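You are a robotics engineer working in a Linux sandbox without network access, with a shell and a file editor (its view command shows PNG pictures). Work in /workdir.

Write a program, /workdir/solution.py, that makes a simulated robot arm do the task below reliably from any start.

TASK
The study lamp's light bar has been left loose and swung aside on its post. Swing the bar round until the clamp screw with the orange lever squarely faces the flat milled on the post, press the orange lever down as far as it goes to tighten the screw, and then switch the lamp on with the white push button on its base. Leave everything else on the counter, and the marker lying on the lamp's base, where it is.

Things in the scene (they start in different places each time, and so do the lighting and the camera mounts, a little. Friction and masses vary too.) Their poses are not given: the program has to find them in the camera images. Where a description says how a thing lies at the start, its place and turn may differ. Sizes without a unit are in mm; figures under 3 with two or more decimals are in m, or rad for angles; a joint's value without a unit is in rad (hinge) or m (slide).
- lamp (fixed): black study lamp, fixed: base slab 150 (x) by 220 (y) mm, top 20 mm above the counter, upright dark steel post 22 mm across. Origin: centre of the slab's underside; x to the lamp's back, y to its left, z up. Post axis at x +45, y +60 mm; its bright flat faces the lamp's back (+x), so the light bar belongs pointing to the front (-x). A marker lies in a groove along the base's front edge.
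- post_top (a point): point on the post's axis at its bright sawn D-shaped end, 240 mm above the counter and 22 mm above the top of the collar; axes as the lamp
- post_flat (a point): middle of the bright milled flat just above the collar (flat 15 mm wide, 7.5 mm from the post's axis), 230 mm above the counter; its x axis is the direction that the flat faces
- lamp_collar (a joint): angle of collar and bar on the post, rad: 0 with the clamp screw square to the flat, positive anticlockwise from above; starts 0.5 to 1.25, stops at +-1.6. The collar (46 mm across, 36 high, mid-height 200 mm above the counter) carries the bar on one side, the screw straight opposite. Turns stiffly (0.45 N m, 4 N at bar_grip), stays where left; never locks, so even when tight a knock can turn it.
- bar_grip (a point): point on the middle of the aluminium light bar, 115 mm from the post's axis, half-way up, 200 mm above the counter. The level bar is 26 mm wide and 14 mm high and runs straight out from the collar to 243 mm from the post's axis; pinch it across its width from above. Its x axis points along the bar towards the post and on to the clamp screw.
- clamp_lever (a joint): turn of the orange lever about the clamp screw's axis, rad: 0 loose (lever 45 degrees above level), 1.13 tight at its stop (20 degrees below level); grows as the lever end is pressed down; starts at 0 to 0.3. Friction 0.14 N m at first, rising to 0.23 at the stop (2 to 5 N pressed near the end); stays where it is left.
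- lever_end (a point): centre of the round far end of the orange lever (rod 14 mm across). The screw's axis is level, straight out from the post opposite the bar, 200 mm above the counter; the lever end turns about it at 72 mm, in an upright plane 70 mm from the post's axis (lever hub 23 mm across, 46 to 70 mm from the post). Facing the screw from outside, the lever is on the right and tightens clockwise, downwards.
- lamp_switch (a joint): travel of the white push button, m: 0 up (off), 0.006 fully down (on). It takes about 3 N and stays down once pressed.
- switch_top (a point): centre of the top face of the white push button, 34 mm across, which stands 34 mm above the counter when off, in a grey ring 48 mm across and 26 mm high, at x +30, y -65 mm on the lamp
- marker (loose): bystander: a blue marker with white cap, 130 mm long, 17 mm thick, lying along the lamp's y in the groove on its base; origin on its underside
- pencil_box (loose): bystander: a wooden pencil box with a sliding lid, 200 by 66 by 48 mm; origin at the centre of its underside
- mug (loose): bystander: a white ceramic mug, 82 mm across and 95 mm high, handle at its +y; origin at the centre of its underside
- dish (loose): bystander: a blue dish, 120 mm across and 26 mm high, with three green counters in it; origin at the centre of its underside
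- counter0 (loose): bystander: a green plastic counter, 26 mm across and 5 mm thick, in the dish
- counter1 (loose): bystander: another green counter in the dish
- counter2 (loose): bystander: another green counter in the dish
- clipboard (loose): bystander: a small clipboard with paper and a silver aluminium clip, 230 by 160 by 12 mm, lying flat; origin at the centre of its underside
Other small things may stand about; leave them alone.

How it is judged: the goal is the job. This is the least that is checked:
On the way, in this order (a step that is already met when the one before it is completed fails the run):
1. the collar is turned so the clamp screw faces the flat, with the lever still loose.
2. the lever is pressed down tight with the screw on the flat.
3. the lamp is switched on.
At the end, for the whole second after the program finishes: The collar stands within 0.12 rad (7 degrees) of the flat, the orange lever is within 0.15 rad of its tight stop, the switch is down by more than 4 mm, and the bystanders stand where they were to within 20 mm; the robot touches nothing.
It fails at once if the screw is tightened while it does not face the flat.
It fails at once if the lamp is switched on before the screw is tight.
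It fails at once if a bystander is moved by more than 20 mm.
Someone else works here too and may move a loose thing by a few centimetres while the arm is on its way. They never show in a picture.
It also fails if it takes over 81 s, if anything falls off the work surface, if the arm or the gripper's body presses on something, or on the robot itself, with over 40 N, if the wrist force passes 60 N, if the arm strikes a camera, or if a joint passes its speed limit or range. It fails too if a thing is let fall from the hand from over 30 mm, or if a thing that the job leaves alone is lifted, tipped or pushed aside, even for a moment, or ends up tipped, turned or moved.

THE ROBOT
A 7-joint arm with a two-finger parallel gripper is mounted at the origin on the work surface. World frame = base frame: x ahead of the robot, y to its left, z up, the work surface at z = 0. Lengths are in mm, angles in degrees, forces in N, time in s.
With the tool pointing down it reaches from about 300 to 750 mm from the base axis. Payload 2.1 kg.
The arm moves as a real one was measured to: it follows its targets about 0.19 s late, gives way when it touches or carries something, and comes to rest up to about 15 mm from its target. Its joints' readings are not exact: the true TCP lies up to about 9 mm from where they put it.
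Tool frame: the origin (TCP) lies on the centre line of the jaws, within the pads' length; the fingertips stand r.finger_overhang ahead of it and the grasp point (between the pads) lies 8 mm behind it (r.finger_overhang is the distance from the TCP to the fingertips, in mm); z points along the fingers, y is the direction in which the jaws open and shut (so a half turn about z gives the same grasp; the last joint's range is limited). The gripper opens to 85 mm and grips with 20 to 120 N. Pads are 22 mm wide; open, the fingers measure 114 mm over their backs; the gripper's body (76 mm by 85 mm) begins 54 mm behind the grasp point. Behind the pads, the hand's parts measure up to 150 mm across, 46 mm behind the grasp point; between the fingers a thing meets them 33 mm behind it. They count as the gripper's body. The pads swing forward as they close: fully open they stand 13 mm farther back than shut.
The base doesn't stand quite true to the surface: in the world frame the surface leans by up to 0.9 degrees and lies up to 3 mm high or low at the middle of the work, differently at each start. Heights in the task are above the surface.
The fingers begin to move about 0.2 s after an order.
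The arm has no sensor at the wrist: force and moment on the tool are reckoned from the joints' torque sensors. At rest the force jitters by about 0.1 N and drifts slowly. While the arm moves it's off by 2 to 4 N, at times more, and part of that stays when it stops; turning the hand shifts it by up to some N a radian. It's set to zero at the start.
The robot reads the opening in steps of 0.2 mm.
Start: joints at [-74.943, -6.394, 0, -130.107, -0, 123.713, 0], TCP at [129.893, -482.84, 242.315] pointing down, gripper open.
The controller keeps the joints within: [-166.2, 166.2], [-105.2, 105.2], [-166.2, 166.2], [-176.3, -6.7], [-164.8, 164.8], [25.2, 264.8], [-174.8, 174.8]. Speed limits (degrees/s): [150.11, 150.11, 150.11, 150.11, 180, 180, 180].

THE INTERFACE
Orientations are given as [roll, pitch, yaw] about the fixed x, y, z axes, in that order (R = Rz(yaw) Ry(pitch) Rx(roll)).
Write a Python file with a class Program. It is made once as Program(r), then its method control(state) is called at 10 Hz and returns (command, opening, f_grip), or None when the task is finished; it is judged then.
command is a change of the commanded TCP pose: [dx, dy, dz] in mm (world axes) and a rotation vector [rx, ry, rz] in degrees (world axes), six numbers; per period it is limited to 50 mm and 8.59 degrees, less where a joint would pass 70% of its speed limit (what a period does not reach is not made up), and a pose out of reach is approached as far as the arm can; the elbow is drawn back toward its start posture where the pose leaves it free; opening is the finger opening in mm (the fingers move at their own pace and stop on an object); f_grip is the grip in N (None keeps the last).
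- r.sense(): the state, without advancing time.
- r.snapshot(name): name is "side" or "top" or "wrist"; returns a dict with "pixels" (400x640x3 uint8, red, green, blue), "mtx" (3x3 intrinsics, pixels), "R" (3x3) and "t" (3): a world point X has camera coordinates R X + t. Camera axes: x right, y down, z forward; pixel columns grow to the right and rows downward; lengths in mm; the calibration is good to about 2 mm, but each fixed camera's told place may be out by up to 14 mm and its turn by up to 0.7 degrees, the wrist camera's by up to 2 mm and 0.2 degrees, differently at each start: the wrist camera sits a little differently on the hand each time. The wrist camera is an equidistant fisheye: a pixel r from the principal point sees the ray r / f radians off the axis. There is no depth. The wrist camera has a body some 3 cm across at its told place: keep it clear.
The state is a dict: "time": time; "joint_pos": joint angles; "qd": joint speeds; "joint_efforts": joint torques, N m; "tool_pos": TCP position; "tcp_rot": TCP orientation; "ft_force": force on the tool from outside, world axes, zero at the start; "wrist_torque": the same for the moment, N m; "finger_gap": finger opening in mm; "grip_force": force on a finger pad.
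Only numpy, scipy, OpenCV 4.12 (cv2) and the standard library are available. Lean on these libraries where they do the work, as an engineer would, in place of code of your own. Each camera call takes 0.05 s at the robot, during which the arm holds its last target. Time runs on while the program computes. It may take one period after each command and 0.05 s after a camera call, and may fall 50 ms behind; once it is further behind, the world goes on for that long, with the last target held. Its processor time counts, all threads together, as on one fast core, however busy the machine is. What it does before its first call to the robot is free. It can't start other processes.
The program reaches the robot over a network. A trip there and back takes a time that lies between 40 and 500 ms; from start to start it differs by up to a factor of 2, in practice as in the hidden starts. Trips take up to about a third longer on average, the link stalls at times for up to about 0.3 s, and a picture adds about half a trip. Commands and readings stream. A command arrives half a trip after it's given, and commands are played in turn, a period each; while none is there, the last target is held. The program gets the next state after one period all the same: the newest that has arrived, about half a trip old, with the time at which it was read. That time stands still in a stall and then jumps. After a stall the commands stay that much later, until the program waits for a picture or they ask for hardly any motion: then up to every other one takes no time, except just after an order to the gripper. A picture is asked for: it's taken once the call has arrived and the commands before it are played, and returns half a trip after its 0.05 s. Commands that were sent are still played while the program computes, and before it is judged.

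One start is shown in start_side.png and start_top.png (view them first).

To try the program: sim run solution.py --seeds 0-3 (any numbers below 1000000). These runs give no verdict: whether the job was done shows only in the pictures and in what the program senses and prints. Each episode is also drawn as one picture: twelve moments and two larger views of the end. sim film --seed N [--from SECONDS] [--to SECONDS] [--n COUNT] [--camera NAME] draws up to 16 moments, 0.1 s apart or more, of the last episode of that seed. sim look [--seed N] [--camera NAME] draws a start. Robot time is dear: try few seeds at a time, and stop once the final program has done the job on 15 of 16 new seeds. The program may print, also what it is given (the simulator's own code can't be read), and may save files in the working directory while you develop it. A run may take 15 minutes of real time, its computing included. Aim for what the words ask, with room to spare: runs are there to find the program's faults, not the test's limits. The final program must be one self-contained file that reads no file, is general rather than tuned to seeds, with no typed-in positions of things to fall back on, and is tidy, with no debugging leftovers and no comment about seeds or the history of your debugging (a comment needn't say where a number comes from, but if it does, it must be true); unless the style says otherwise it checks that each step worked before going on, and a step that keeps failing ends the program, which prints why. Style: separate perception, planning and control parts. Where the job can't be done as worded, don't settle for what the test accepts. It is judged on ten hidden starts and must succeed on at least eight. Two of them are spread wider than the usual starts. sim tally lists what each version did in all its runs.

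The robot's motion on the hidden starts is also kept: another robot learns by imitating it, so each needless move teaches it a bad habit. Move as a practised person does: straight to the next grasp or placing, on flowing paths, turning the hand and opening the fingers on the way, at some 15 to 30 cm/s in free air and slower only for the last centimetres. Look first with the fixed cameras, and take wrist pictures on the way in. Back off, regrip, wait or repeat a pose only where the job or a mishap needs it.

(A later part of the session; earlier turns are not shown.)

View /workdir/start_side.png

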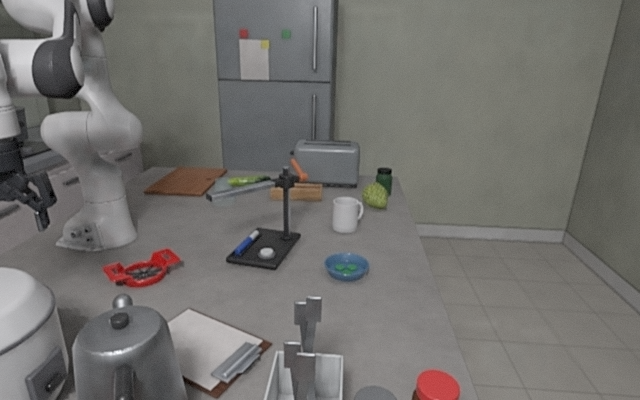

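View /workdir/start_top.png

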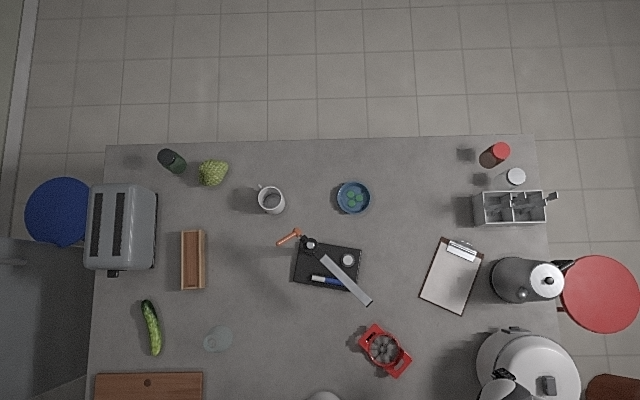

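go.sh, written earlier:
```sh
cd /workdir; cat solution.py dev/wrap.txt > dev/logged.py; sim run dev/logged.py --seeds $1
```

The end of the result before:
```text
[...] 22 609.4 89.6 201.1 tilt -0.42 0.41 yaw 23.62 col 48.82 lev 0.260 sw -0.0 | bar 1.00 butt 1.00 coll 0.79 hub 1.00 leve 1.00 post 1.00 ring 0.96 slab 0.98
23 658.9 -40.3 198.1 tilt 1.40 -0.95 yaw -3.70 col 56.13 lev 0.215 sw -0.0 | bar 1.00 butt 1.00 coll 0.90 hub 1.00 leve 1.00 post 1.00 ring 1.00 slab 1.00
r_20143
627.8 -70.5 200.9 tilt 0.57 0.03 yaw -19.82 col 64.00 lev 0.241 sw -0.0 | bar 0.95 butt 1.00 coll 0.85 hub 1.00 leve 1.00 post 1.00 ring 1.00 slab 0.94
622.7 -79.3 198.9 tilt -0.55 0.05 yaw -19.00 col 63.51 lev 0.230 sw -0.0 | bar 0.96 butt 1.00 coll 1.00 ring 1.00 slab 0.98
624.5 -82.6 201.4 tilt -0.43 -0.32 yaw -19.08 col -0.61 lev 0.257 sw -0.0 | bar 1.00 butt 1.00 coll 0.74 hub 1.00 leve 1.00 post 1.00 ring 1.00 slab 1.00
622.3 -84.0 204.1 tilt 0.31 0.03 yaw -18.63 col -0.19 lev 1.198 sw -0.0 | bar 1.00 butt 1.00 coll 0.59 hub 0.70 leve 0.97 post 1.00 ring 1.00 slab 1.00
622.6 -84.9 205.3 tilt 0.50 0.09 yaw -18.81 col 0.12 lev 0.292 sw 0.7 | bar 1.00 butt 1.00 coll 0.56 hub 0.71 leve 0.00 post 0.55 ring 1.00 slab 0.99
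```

```bash
cd /workdir; python3 -c "
import cv2; im=cv2.imread('dev/v2.png'); cv2.imwrite('dev/v.png',cv2.resize(im[900:,640:1280],None,fx=2.5,fy=2.5))"; bash dev/go.sh 18-20
```

View /workdir/dev/v.png

```text
seed 18: ran (18.59 s, 0.39 s of it while the program computed)
  peaks (forces smoothed over 0.04 s; joint_speed as a share of its limit): {'wrist_N': 12.44, 'joint_speed': 0.35}
  printed:
    644.1 105.2 198.9 tilt 0.49 -0.58 yaw -25.66 col 70.45 lev 0.194 sw -0.0 | bar 0.99 butt 1.00 coll 0.78 hub 1.00 leve 1.00 post 1.00 ring 1.00 slab 1.00
    646.7 93.3 204.9 tilt 0.25 -1.27 yaw -25.47 col 70.39 lev 0.194 sw -0.0 | bar 1.00 coll 1.00 slab 0.98
    647.9 89.7 204.0 tilt -0.53 -1.32 yaw -25.00 col -0.17 lev 0.166 sw -0.0 | bar 1.00 butt 1.00 coll 0.68 hub 1.00 leve 1.00 post 1.00 ring 0.96 slab 0.99
    644.8 87.6 201.9 tilt -0.45 -1.40 yaw -25.44 col 0.34 lev 1.153 sw 0.0 | bar 1.00 butt 1.00 coll 0.50 hub 1.00 leve 1.00 post 0.90 ring 1.00 slab 1.00
    641.5 91.3 198.6 tilt -0.29 -1.61 yaw -25.05 col 0.34 lev 1.153 sw -11.7 | butt 0.50 ring 1.00 slab 1.00
    r_66557
seed 19: ran (17.43 s, 0.41 s of it while the program computed)
  peaks (forces smoothed over 0.04 s; joint_speed as a share of its limit): {'wrist_N': 14.21, 'joint_speed': 0.33}
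  printed:
    619.6 82.7 199.7 tilt 0.69 -0.58 yaw -38.34 col 42.27 lev 0.192 sw -0.0 | bar 0.97 butt 1.00 coll 0.89 hub 1.00 leve 1.00 post 1.00 ring 1.00 slab 0.95
    616.6 60.7 198.5 tilt -0.11 -0.62 yaw -38.89 col 42.04 lev 0.192 sw -0.0 | bar 1.00 butt 1.00 coll 1.00 ring 0.88 slab 1.00
    616.0 57.1 198.2 tilt -0.24 -0.99 yaw -39.01 col -0.45 lev 0.203 sw -0.0 | bar 1.00 butt 1.00 coll 0.60 hub 1.00 leve 1.00 post 1.00 ring 1.00 slab 0.97
    611.3 56.8 197.7 tilt -0.22 -1.11 yaw -39.18 col -0.10 lev 1.157 sw -0.0 | bar 1.00 butt 1.00 coll 0.70 hub 0.70 leve 1.00 post 1.00 ring 1.00 slab 0.97
    610.3 61.8 196.2 tilt -0.10 -1.13 yaw -38.65 col -0.10 lev 1.157 sw -11.0 | butt 0.58 ring 1.00 slab 0.99
    r_83026
seed 20: ran (17.21 s, 0.47 s of it while the program computed)
  peaks (forces smoothed over 0.04 s; joint_speed as a share of its limit): {'wrist_N': 15.04, 'joint_speed': 0.33}
  printed:
    564.9 -41.5 201.0 tilt -0.70 0.03 yaw 7.92 col 46.15 lev 0.084 sw -0.0 | bar 1.00 butt 1.00 coll 0.90 hub 1.00 leve 1.00 post 1.00 ring 0.88 slab 1.00
    568.5 -38.8 197.7 tilt -1.26 -0.59 yaw 7.99 col 46.01 lev 0.084 sw -0.0 | bar 1.00 butt 1.00 coll 1.00 ring 0.83 slab 1.00
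    571.0 -40.0 198.3 tilt -1.41 -0.84 yaw 8.09 col -2.19 lev 0.089 sw -0.0 | bar 0.62 butt 1.00 coll 0.76 hub 1.00 leve 1.00 post 1.00 ring 0.96 slab 0.99
    568.8 -40.3 198.1 tilt -1.38 -1.02 yaw 7.73 col 0.95 lev 1.147 sw -0.0 | bar 1.00 butt 1.00 coll 0.61 hub 0.80 leve 1.00 post 1.00 ring 1.00 slab 1.00
    568.0 -39.1 198.0 tilt -0.41 -0.69 yaw 7.64 col 0.95 lev 1.147 sw 7.3 | butt 1.00 ring 1.00 slab 0.86
    r_36751
seed 18 drawn, picture: /workdir/pics/film_7_18.png
seed 19 drawn, picture: /workdir/pics/film_7_19.png
seed 20 drawn, picture: /workdir/pics/film_7_20.png
3 run
```

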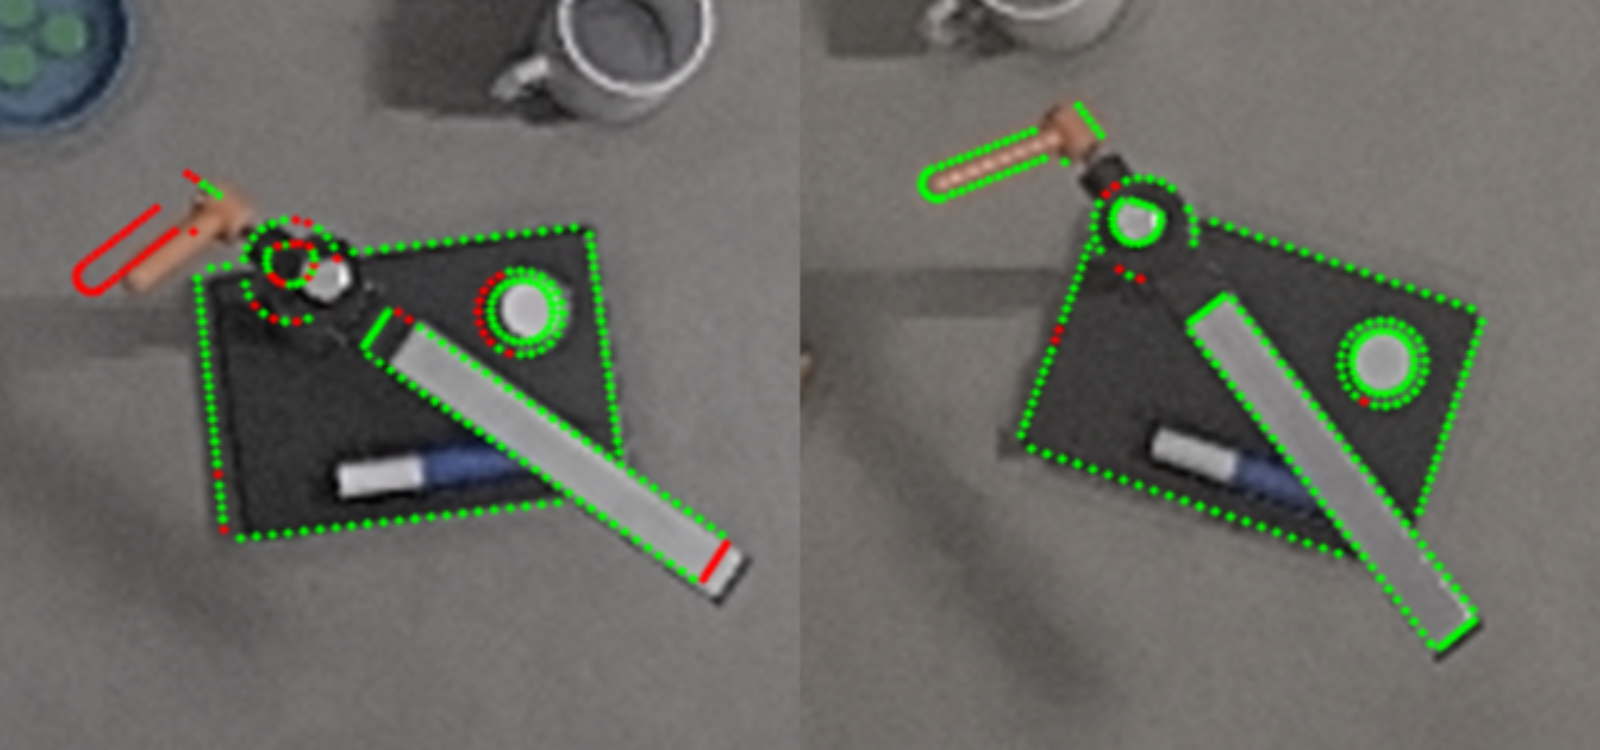

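```bash
cd /workdir; export OPENBLAS_NUM_THREADS=1; sed -i 's/2,(1000,800))/1.5,(660,520))/; s/tile(ims,2)/tile(ims,4)/' dev/replay.py; python3 dev/replay.py r_66557 r_83026 r_36751 >/dev/null; python3 dev/lg.py r_66557 9.5 20; echo;  python3 dev/lg.py r_36751 6 16 | awk 'NR%2'
```

View /workdir/dev/v.png

View /workdir/pics/film_7_18.png

```text
9.88 3 [63.9 36.9 98.2] [ 56.8  34.5 102.0] 0.0 -0.7 [ 0.6 -2.3 -0.2] 0 60.0 0 qd 2
9.99 3 [64.2 37.1 91.5] [ 57.5  35.0 103.4] -0.0 -0.7 [ 0.7 -1.9  0.4] 0 60.0 0 qd 1
10.09 3 [64.4 37.2 84.7] [ 57.7  35.1 103.9] -0.1 -0.7 [ 0.4 -2.0  0.1] 0 60.0 0 qd 0
10.18 3 [64.6 37.3 78.0] [ 57.7  35.1 103.2] -0.1 -0.7 [ 1.0 -2.1 -0.0] 0 56.5 0 qd 1
10.29 3 [64.7 37.4 71.2] [ 57.8  35.1 100.2] -0.2 -0.7 [ 0.3 -1.7  1.0] 0 40.6 0 qd 4
10.39 3 [64.7 38.1 64.8] [59.0 35.6 95.0] -0.2 -0.7 [ 0.4 -1.4  0.8] 0 25.5 0 qd 6
10.49 3 [64.8 43.0 60.2] [60.3 36.0 87.8] -0.2 -0.6 [ 1.5 -1.0  0.5] 0 10.6 0 qd 8
10.59 3 [65.0 47.4 55.1] [61.3 36.4 80.0] -0.2 -0.6 [ 1.3 -1.5  0.4] 0 0.0 0 qd 9
10.69 3 [65.1 51.3 49.6] [61.8 36.7 72.5] -0.2 -0.5 [ 1.3 -0.4  0.4] 0 0.0 0 qd 9
10.79 3 [65.3 54.6 43.8] [61.9 37.3 65.8] -0.2 -0.4 [ 1.3 -2.0  0.5] 0 0.0 0 qd 6
10.88 3 [65.4 57.4 37.6] [61.6 39.3 60.9] -0.2 -0.2 [ 1.2 -1.4  1.7] 0 0.0 0 qd 5
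10.99 3 [65.6 59.5 31.2] [60.9 43.2 55.7] -0.2 0.1 [ 1.3 -2.8 -0.0] 0 0.0 0 qd 5
11.09 3 [65.8 61.0 24.7] [60.6 46.7 51.2] -0.2 0.2 [ 2.4 -3.0  3.3] 0 -0.0 1 qd 5
11.19 3 [65.9 61.9 18.0] [60.6 49.3 47.7] -0.2 0.2 [ 1.4 -3.5  3.2] 0 -0.0 1 qd 4
11.29 3 [66.1 62.2 11.3] [60.6 51.9 43.7] -0.2 0.2 [ 0.9 -2.9  3.5] 0 -0.0 1 qd 5
11.39 3 [66.3 61.7  4.6] [60.7 54.6 38.6] -0.2 0.2 [ 0.3 -2.5  2.9] 0 -0.0 1 qd 6
11.49 3 [66.4 60.9 -2.1] [60.8 57.2 32.7] -0.2 0.2 [ 0.5 -1.6  2.6] 0 -0.0 2 qd 6
11.59 3 [66.4 60.9 -8.9] [60.9 59.4 26.2] -0.2 0.2 [-0.7 -2.8  4.7] 0 -0.0 2 qd 6
11.69 3 [ 66.4  60.9 -13.5] [61.0 60.9 19.5] -0.2 0.3 [-0.4 -2.0  4.1] 0 -0.0 2 qd 6
11.79 3 [ 66.4  60.9 -15.5] [61.1 61.6 13.0] -0.2 0.3 [-0.7 -1.8  4.1] 0 -0.0 2 qd 7
11.88 3 [ 66.4  60.9 -17.5] [61.1 61.8  7.4] -0.2 0.3 [-1.4 -1.2  4.1] 0 -0.0 2 qd 7
11.99 3 [ 66.4  60.9 -19.5] [61.0 61.5  1.0] -0.2 0.3 [-0.9 -2.5  4.8] 0 -0.0 2 qd 6
12.09 3 [ 66.4  60.9 -16.6] [61.1 61.0 -3.7] -0.2 0.3 [-5.4 -3.9 15.5] 0 -0.0 8 qd 3
12.19 3 [66.4 60.7 -8.5] [61.1 61.2 -3.3] -0.2 0.2 [-2.0 -3.0  8.6] 0 0.0 4 qd 1
12.29 3 [66.3 59.8  5.2] [61.1 61.2 -3.4] -0.2 0.2 [-2.8 -3.2  9.0] 0 0.0 4 qd 1
12.38 3 [66.0 56.8 24.2] [61.2 61.2 -3.4] -0.2 0.2 [-3.3 -3.1  9.6] 0 0.0 4 qd 1
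12.49 3 [65.3 48.4 47.4] [61.2 61.2 -3.2] -0.2 0.3 [-3.2 -2.8  8.6] 0 0.0 4 qd 0
12.59 3 [63.8 30.2 66.4] [61.3 61.2 -2.6] -0.1 0.3 [-2.5 -1.7  3.0] 0 0.0 2 qd 0
12.69 3 [61.5  4.3 71.8] [62.7 61.2 -0.7] -0.1 0.2 [ 0.5 -1.3 -2.3] 0 0.0 0 qd 4
12.79 3 [ 59.3 -22.4  71.0] [66.8 59.9  7.1] -0.1 -0.1 [ 1.8 -2.2 -2.0] 0 0.0 0 qd 13
12.89 3 [ 57.2 -46.9  68.9] [69.3 54.1 23.2] -0.0 -0.4 [ 1.8 -1.1 -1.7] 0 0.0 0 qd 28
12.99 3 [ 55.6 -65.9  66.2] [69.5 41.7 43.9] -0.0 -0.5 [ 0.7 -0.0  0.5] 0 0.0 0 qd 30
13.09 3 [ 54.4 -79.4  63.6] [69.4 20.8 61.7] -0.0 -0.5 [0.9 0.1 1.1] 0 0.0 0 qd 27
13.19 3 [ 53.7 -87.4  61.9] [70.5 -6.2 70.9] -0.0 -0.6 [ 0.8 -1.1  1.1] 0 0.0 0 qd 29
13.29 3 [ 53.5 -90.1  61.2] [ 71.2 -34.7  71.2] 0.0 -0.7 [ 0.7 -2.3  0.7] 0 0.0 0 qd 27
13.39 4 [ 51.1 -91.4  60.5] [ 70.9 -59.0  66.6] -0.0 -0.8 [ 1.3 -3.0  0.3] 0 0.0 0 qd 21
13.85 4 [ 44.1 -95.3  58.2] [ 65.1 -90.0  54.4] -0.1 -0.6 [ 0.6 -1.5 -0.3] 0 0.0 0 qd 1
13.94 4 [  32.6 -101.7   53.5] [ 64.9 -90.1  54.8] -0.1 -0.6 [ 1.2 -1.2 -0.4] 0 0.0 0 qd 1
14.05 4 [  17.3 -110.3   44.9] [ 64.6 -90.2  55.1] -0.2 -0.6 [ 1.3 -1.7 -0.5] 0 0.0 0 qd 2
14.14 4 [   0.2 -119.8   29.4] [ 63.1 -90.9  54.6] -0.3 -0.6 [ 2.2 -1.2  0.5] 0 0.0 0 qd 6
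14.25 4 [ -11.5 -126.3    6.2] [ 57.4 -93.5  52.4] -0.4 -0.7 [ 1.9 -0.9  1.2] 0 0.0 0 qd 16
14.35 4 [ -13.9 -127.7  -20.5] [ 47.9 -97.9  48.9] -0.4 -0.7 [ 2.6 -1.3  0.9] 0 0.0 0 qd 30
14.45 4 [ -13.9 -127.7  -47.5] [  36.1 -103.4   42.7] -0.4 -0.7 [ 1.5 -1.7  1.0] 0 0.0 0 qd 43
14.55 4 [ -13.9 -127.7  -74.5] [  21.9 -110.3   31.6] -0.4 -0.8 [ 1.4 -1.4  1.6] 0 0.0 0 qd 52
14.65 4 [ -13.9 -127.7  -99.7] [   7.7 -117.7   13.9] -0.4 -0.9 [ 0.7 -2.1  1.8] 0 0.0 0 qd 49
14.75 4 [ -13.9 -127.7 -119.4] [  -2.9 -123.4   -9.7] -0.4 -1.0 [ 0.7 -1.6 -0.0] 0 0.0 0 qd 40
14.84 4 [ -13.9 -127.7 -133.6] [  -9.9 -126.9  -33.6] -0.4 -1.0 [ 0.6 -2.3  1.6] 0 0.0 0 qd 39
14.95 4 [ -13.9 -127.7 -142.0] [ -14.7 -129.4  -62.0] -0.4 -0.9 [ 1.1 -2.3  0.4] 0 0.0 0 qd 36
15.05 4 [ -13.9 -127.7 -147.0] [ -16.6 -130.7  -87.7] -0.4 -0.9 [ 1.0 -1.7  0.5] 0 0.0 0 qd 31
15.15 4 [ -13.9 -127.7 -151.7] [ -17.3 -131.3 -110.9] -0.4 -0.8 [ 0.9 -1.9 -1.5] 0 0.0 0 qd 24
15.24 4 [ -13.9 -127.7 -156.4] [ -17.4 -131.6 -127.9] -0.4 -0.8 [ 0.8 -2.1  0.4] 0 0.0 0 qd 18
15.35 4 [ -13.9 -127.7 -161.1] [ -17.4 -131.8 -141.7] -0.4 -0.8 [ 1.6 -2.2 -0.5] 0 0.0 0 qd 11
15.45 4 [ -13.9 -127.7 -165.9] [ -17.4 -131.9 -148.8] -0.4 -0.8 [ 0.7 -1.6  0.2] 0 0.0 0 qd 6
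15.55 4 [ -13.9 -127.7 -169.9] [ -17.1 -131.8 -152.2] -0.4 -0.8 [ 0.4 -2.0  1.7] 0 0.0 0 qd 4
15.65 4 [ -13.9 -127.7 -171.9] [ -16.8 -131.6 -154.7] -0.4 -0.8 [ 0.5 -1.4  1.6] 0 0.0 0 qd 4
15.75 4 [ -13.9 -127.7 -173.9] [ -16.7 -131.4 -157.6] -0.4 -0.8 [ 0.4 -1.2  1.5] 0 0.0 0 qd 5
15.84 4 [ -13.9 -127.7 -175.9] [ -16.6 -131.4 -160.6] -0.4 -0.8 [-0.2 -2.1  4.1] 0 -0.0 1 qd 3
15.95 4 [ -13.9 -127.7 -177.9] [ -16.6 -131.3 -163.2] -0.4 -0.8 [ 0.1 -1.7  3.8] 0 -0.0 1 qd 3
16.05 4 [ -13.9 -127.7 -175.1] [ -16.6 -131.3 -164.9] -0.4 -0.8 [-3.0 -2.7 12.3] 0 -0.0 6 qd 1
16.15 4 [ -13.8 -127.7 -166.6] [ -16.5 -131.3 -164.9] -0.4 -0.8 [-2.3 -2.6 10.3] 0 -0.0 5 qd 0
16.25 4 [ -13.2 -127.7 -152.6] [ -16.5 -131.3 -164.9] -0.4 -0.8 [-2.4 -2.4 10.4] 0 -0.0 5 qd 1
16.34 4 [ -11.6 -127.7 -132.9] [ -16.6 -131.3 -164.9] -0.4 -0.8 [-2.4 -2.5 10.5] 0 -0.0 5 qd 0
16.45 4 [  -9.0 -127.8 -113.4] [ -16.5 -131.3 -164.9] -0.4 -0.8 [-2.6 -2.7  9.3] 0 -0.0 4 qd 0
16.55 4 [  -6.3 -127.9  -99.6] [ -16.4 -131.2 -164.6] -0.4 -0.8 [ 0.0 -1.6  2.1] 0 -0.0 1 qd 1
16.65 4 [  -4.4 -128.0  -91.3] [ -14.4 -130.4 -162.1] -0.4 -0.8 [ 0.6 -2.6 -0.7] 0 0.0 0 qd 4
16.75 4 [  -3.7 -128.0  -88.6] [ -10.1 -128.8 -153.0] -0.4 -0.9 [-0.1 -2.6 -1.3] 0 0.0 0 qd 14
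16.85 5 [  -3.7 -128.0  -88.6] [  -6.0 -127.6 -136.8] -0.4 -1.0 [ 1.4 -2.0 -1.3] 0 0.0 0 qd 21

6.04 2 [-117.2    5.1   -7.5] [-116.6  -13.3   -6.6] -1.8 8.7 [-5.0 -3.0  3.3] 0 25.5 39 qd 48
6.24 2 [-117.2    5.1   -7.5] [-117.8   -0.8   -6.7] -1.8 2.5 [-5.3 -2.4  5.0] 0 25.5 39 qd 23
6.44 2 [-117.2    5.1   -7.5] [-117.8    3.0   -6.7] -1.8 0.5 [-5.6 -2.3  4.2] 0 25.5 40 qd 4
6.64 2 [-117.2    5.1   -7.5] [-117.8    3.7   -6.7] -1.8 0.2 [-5.7 -3.4  4.1] 60 25.5 40 qd 2
6.84 2 [-117.1    5.1    3.7] [-117.8    3.9   -6.8] -1.8 0.1 [-5.3 -2.9  3.6] 60 25.5 40 qd 3
7.04 2 [-115.1    5.5   37.4] [-118.0    3.7   -7.5] -1.8 -0.9 [-3.7 -3.2  0.7] 60 47.4 0 qd 3
7.24 2 [-102.1    7.8   87.6] [-116.7    3.4   -4.5] -1.8 -1.2 [-3.5 -3.2 -0.6] 60 60.0 0 qd 5
7.43 2 [-56.8  15.9 107.4] [-112.2    2.6   18.5] -1.5 -1.2 [-2.8 -3.0 -0.5] 60 60.0 0 qd 29
7.64 2 [ -3.5  25.5 105.9] [-100.4    4.7   71.2] -1.3 -1.2 [-4.6 -2.9  0.9] 60 60.0 0 qd 36
7.84 2 [ 40.6  33.4 104.7] [-69.8  13.9 112.0] -1.1 -1.2 [-4.5 -3.0  1.6] 60 60.0 0 qd 39
8.04 2 [ 62.6  37.3 104.1] [-22.3  25.8 114.0] -1.0 -0.9 [-3.6 -1.9  0.2] 60 60.0 0 qd 48
8.24 3 [ 66.0  37.1 101.4] [ 26.1  34.3 103.0] -1.2 -0.6 [-3.3 -2.5  0.5] 0 60.0 0 qd 44
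8.79 3 [67.8 34.3 88.4] [66.0 39.3 99.4] -1.8 -0.5 [-3.3 -3.0  0.0] 0 60.0 0 qd 2
8.99 3 [68.8 32.8 75.0] [66.1 38.8 99.1] -2.1 -0.7 [-3.1 -3.4  0.5] 0 53.0 0 qd 2
9.19 3 [69.2 37.1 63.5] [65.2 36.2 90.8] -2.2 -1.2 [-3.5 -1.9  1.4] 0 23.0 0 qd 5
9.39 3 [69.6 46.2 53.5] [65.8 34.0 77.3] -2.2 -1.6 [-2.6 -3.3  2.7] 0 0.0 0 qd 7
9.59 3 [70.0 53.2 42.0] [67.1 36.4 64.1] -2.2 -1.7 [-2.4 -3.1  0.5] 0 0.0 0 qd 7
9.79 3 [70.4 57.8 29.3] [67.5 44.0 56.4] -2.2 -1.8 [-4.1 -5.1  3.0] 0 -0.0 1 qd 6
9.99 3 [70.6 59.9 15.9] [67.5 50.3 48.5] -2.2 -1.8 [-4.0 -4.3  3.4] 0 -0.0 1 qd 8
10.19 3 [70.8 59.3  2.4] [67.6 56.4 37.1] -2.2 -1.8 [-3.3 -2.4  3.2] 0 -0.0 2 qd 8
10.39 3 [ 70.8  58.4 -11.1] [67.7 60.3 24.2] -2.2 -1.7 [-3.6 -3.3  5.5] 0 -0.0 2 qd 8
10.59 3 [ 70.8  58.4 -17.7] [67.8 61.5 11.7] -2.2 -1.7 [-3.5 -1.8  5.5] 0 -0.0 2 qd 8
10.79 3 [ 70.8  58.4 -16.8] [67.9 60.6 -0.3] -2.2 -1.8 [-6.3 -1.7 11.1] 0 -0.0 6 qd 7
10.99 3 [70.7 57.4  4.8] [68.1 60.3 -0.5] -2.2 -1.8 [-7.6 -0.7 13.3] 0 -0.0 6 qd 1
11.18 3 [69.5 47.2 46.8] [68.2 60.4 -0.2] -2.0 -1.8 [-7.8 -1.2 10.6] 0 -0.0 5 qd 1
11.39 3 [64.8  5.0 73.5] [69.4 59.7  2.3] -1.4 -1.8 [-3.7 -2.4 -0.5] 0 -0.0 0 qd 4
11.59 3 [ 59.1 -45.8  70.7] [74.0 48.5 26.7] -0.6 -2.3 [-2.3 -0.7 -1.3] 0 0.0 0 qd 25
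11.79 3 [ 55.5 -77.8  65.4] [71.2 12.9 65.1] -0.2 -1.9 [-3.7 -0.9  1.3] 0 0.0 0 qd 26
11.99 3 [ 54.3 -88.4  63.0] [ 60.4 -42.8  71.7] 0.0 -1.5 [-2.9 -2.7  1.4] 0 0.0 0 qd 27
12.52 4 [ 45.0 -93.8  60.1] [ 50.4 -90.6  59.2] -0.0 -0.7 [-4.5 -1.7  0.2] 0 0.0 0 qd 1
12.71 4 [  18.2 -109.3   47.8] [ 50.9 -90.7  59.9] -0.2 -0.6 [-4.3 -1.9  0.3] 0 0.0 0 qd 0
12.92 4 [ -12.6 -127.0   11.5] [ 48.8 -93.2  58.3] -0.3 -0.5 [-2.7 -1.6  0.8] 0 0.0 0 qd 5
13.12 4 [ -15.8 -128.9  -42.0] [  30.2 -109.2   44.4] -0.4 -0.6 [-3.2 -1.0  1.3] 0 0.0 0 qd 27
13.32 4 [ -15.8 -128.9  -94.1] [   0.8 -131.2   13.4] -0.4 -0.9 [-4.3 -2.2  1.4] 0 0.0 0 qd 35
13.52 4 [ -15.8 -128.9 -127.8] [ -16.1 -134.0  -34.4] -0.4 -0.9 [-3.2 -1.5  1.1] 0 0.0 0 qd 36
13.72 4 [ -15.8 -128.9 -141.1] [ -20.3 -130.5  -86.1] -0.4 -0.8 [-1.9 -3.5  0.8] 0 0.0 0 qd 29
13.92 4 [ -15.8 -128.9 -150.6] [ -20.9 -129.6 -126.3] -0.4 -0.8 [-3.1 -3.0 -0.5] 0 0.0 0 qd 16
14.11 4 [ -15.8 -128.9 -160.0] [ -20.9 -129.3 -143.4] -0.4 -0.7 [-2.3 -1.8 -0.1] 0 0.0 0 qd 6
14.32 4 [ -15.8 -128.9 -166.0] [ -20.0 -129.2 -149.1] -0.4 -0.6 [-2.6 -1.8  1.2] 0 0.0 0 qd 4
14.52 4 [ -15.8 -128.9 -170.0] [ -19.8 -129.1 -155.1] -0.4 -0.6 [-3.7 -2.0  4.1] 0 -0.0 1 qd 3
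14.72 4 [ -15.8 -128.9 -169.2] [ -19.7 -129.2 -158.5] -0.4 -0.6 [-7.0 -0.6  8.7] 0 -0.0 4 qd 1
14.92 4 [ -15.1 -128.8 -146.7] [ -19.7 -129.2 -158.5] -0.4 -0.7 [-7.2 -0.7 10.1] 0 -0.0 4 qd 1
15.11 4 [ -10.4 -128.0 -107.6] [ -19.7 -129.2 -158.4] -0.4 -0.7 [-6.7 -1.0  8.4] 0 -0.0 4 qd 1
15.32 4 [  -5.5 -127.3  -85.6] [ -16.8 -129.9 -154.9] -0.4 -0.7 [-3.6 -2.7 -1.0] 0 0.0 0 qd 4
15.52 5 [  -4.8 -127.1  -82.9] [  -7.8 -131.3 -127.6] -0.4 -0.5 [-3.7 -2.5  0.2] 0 0.0 0 qd 21
```

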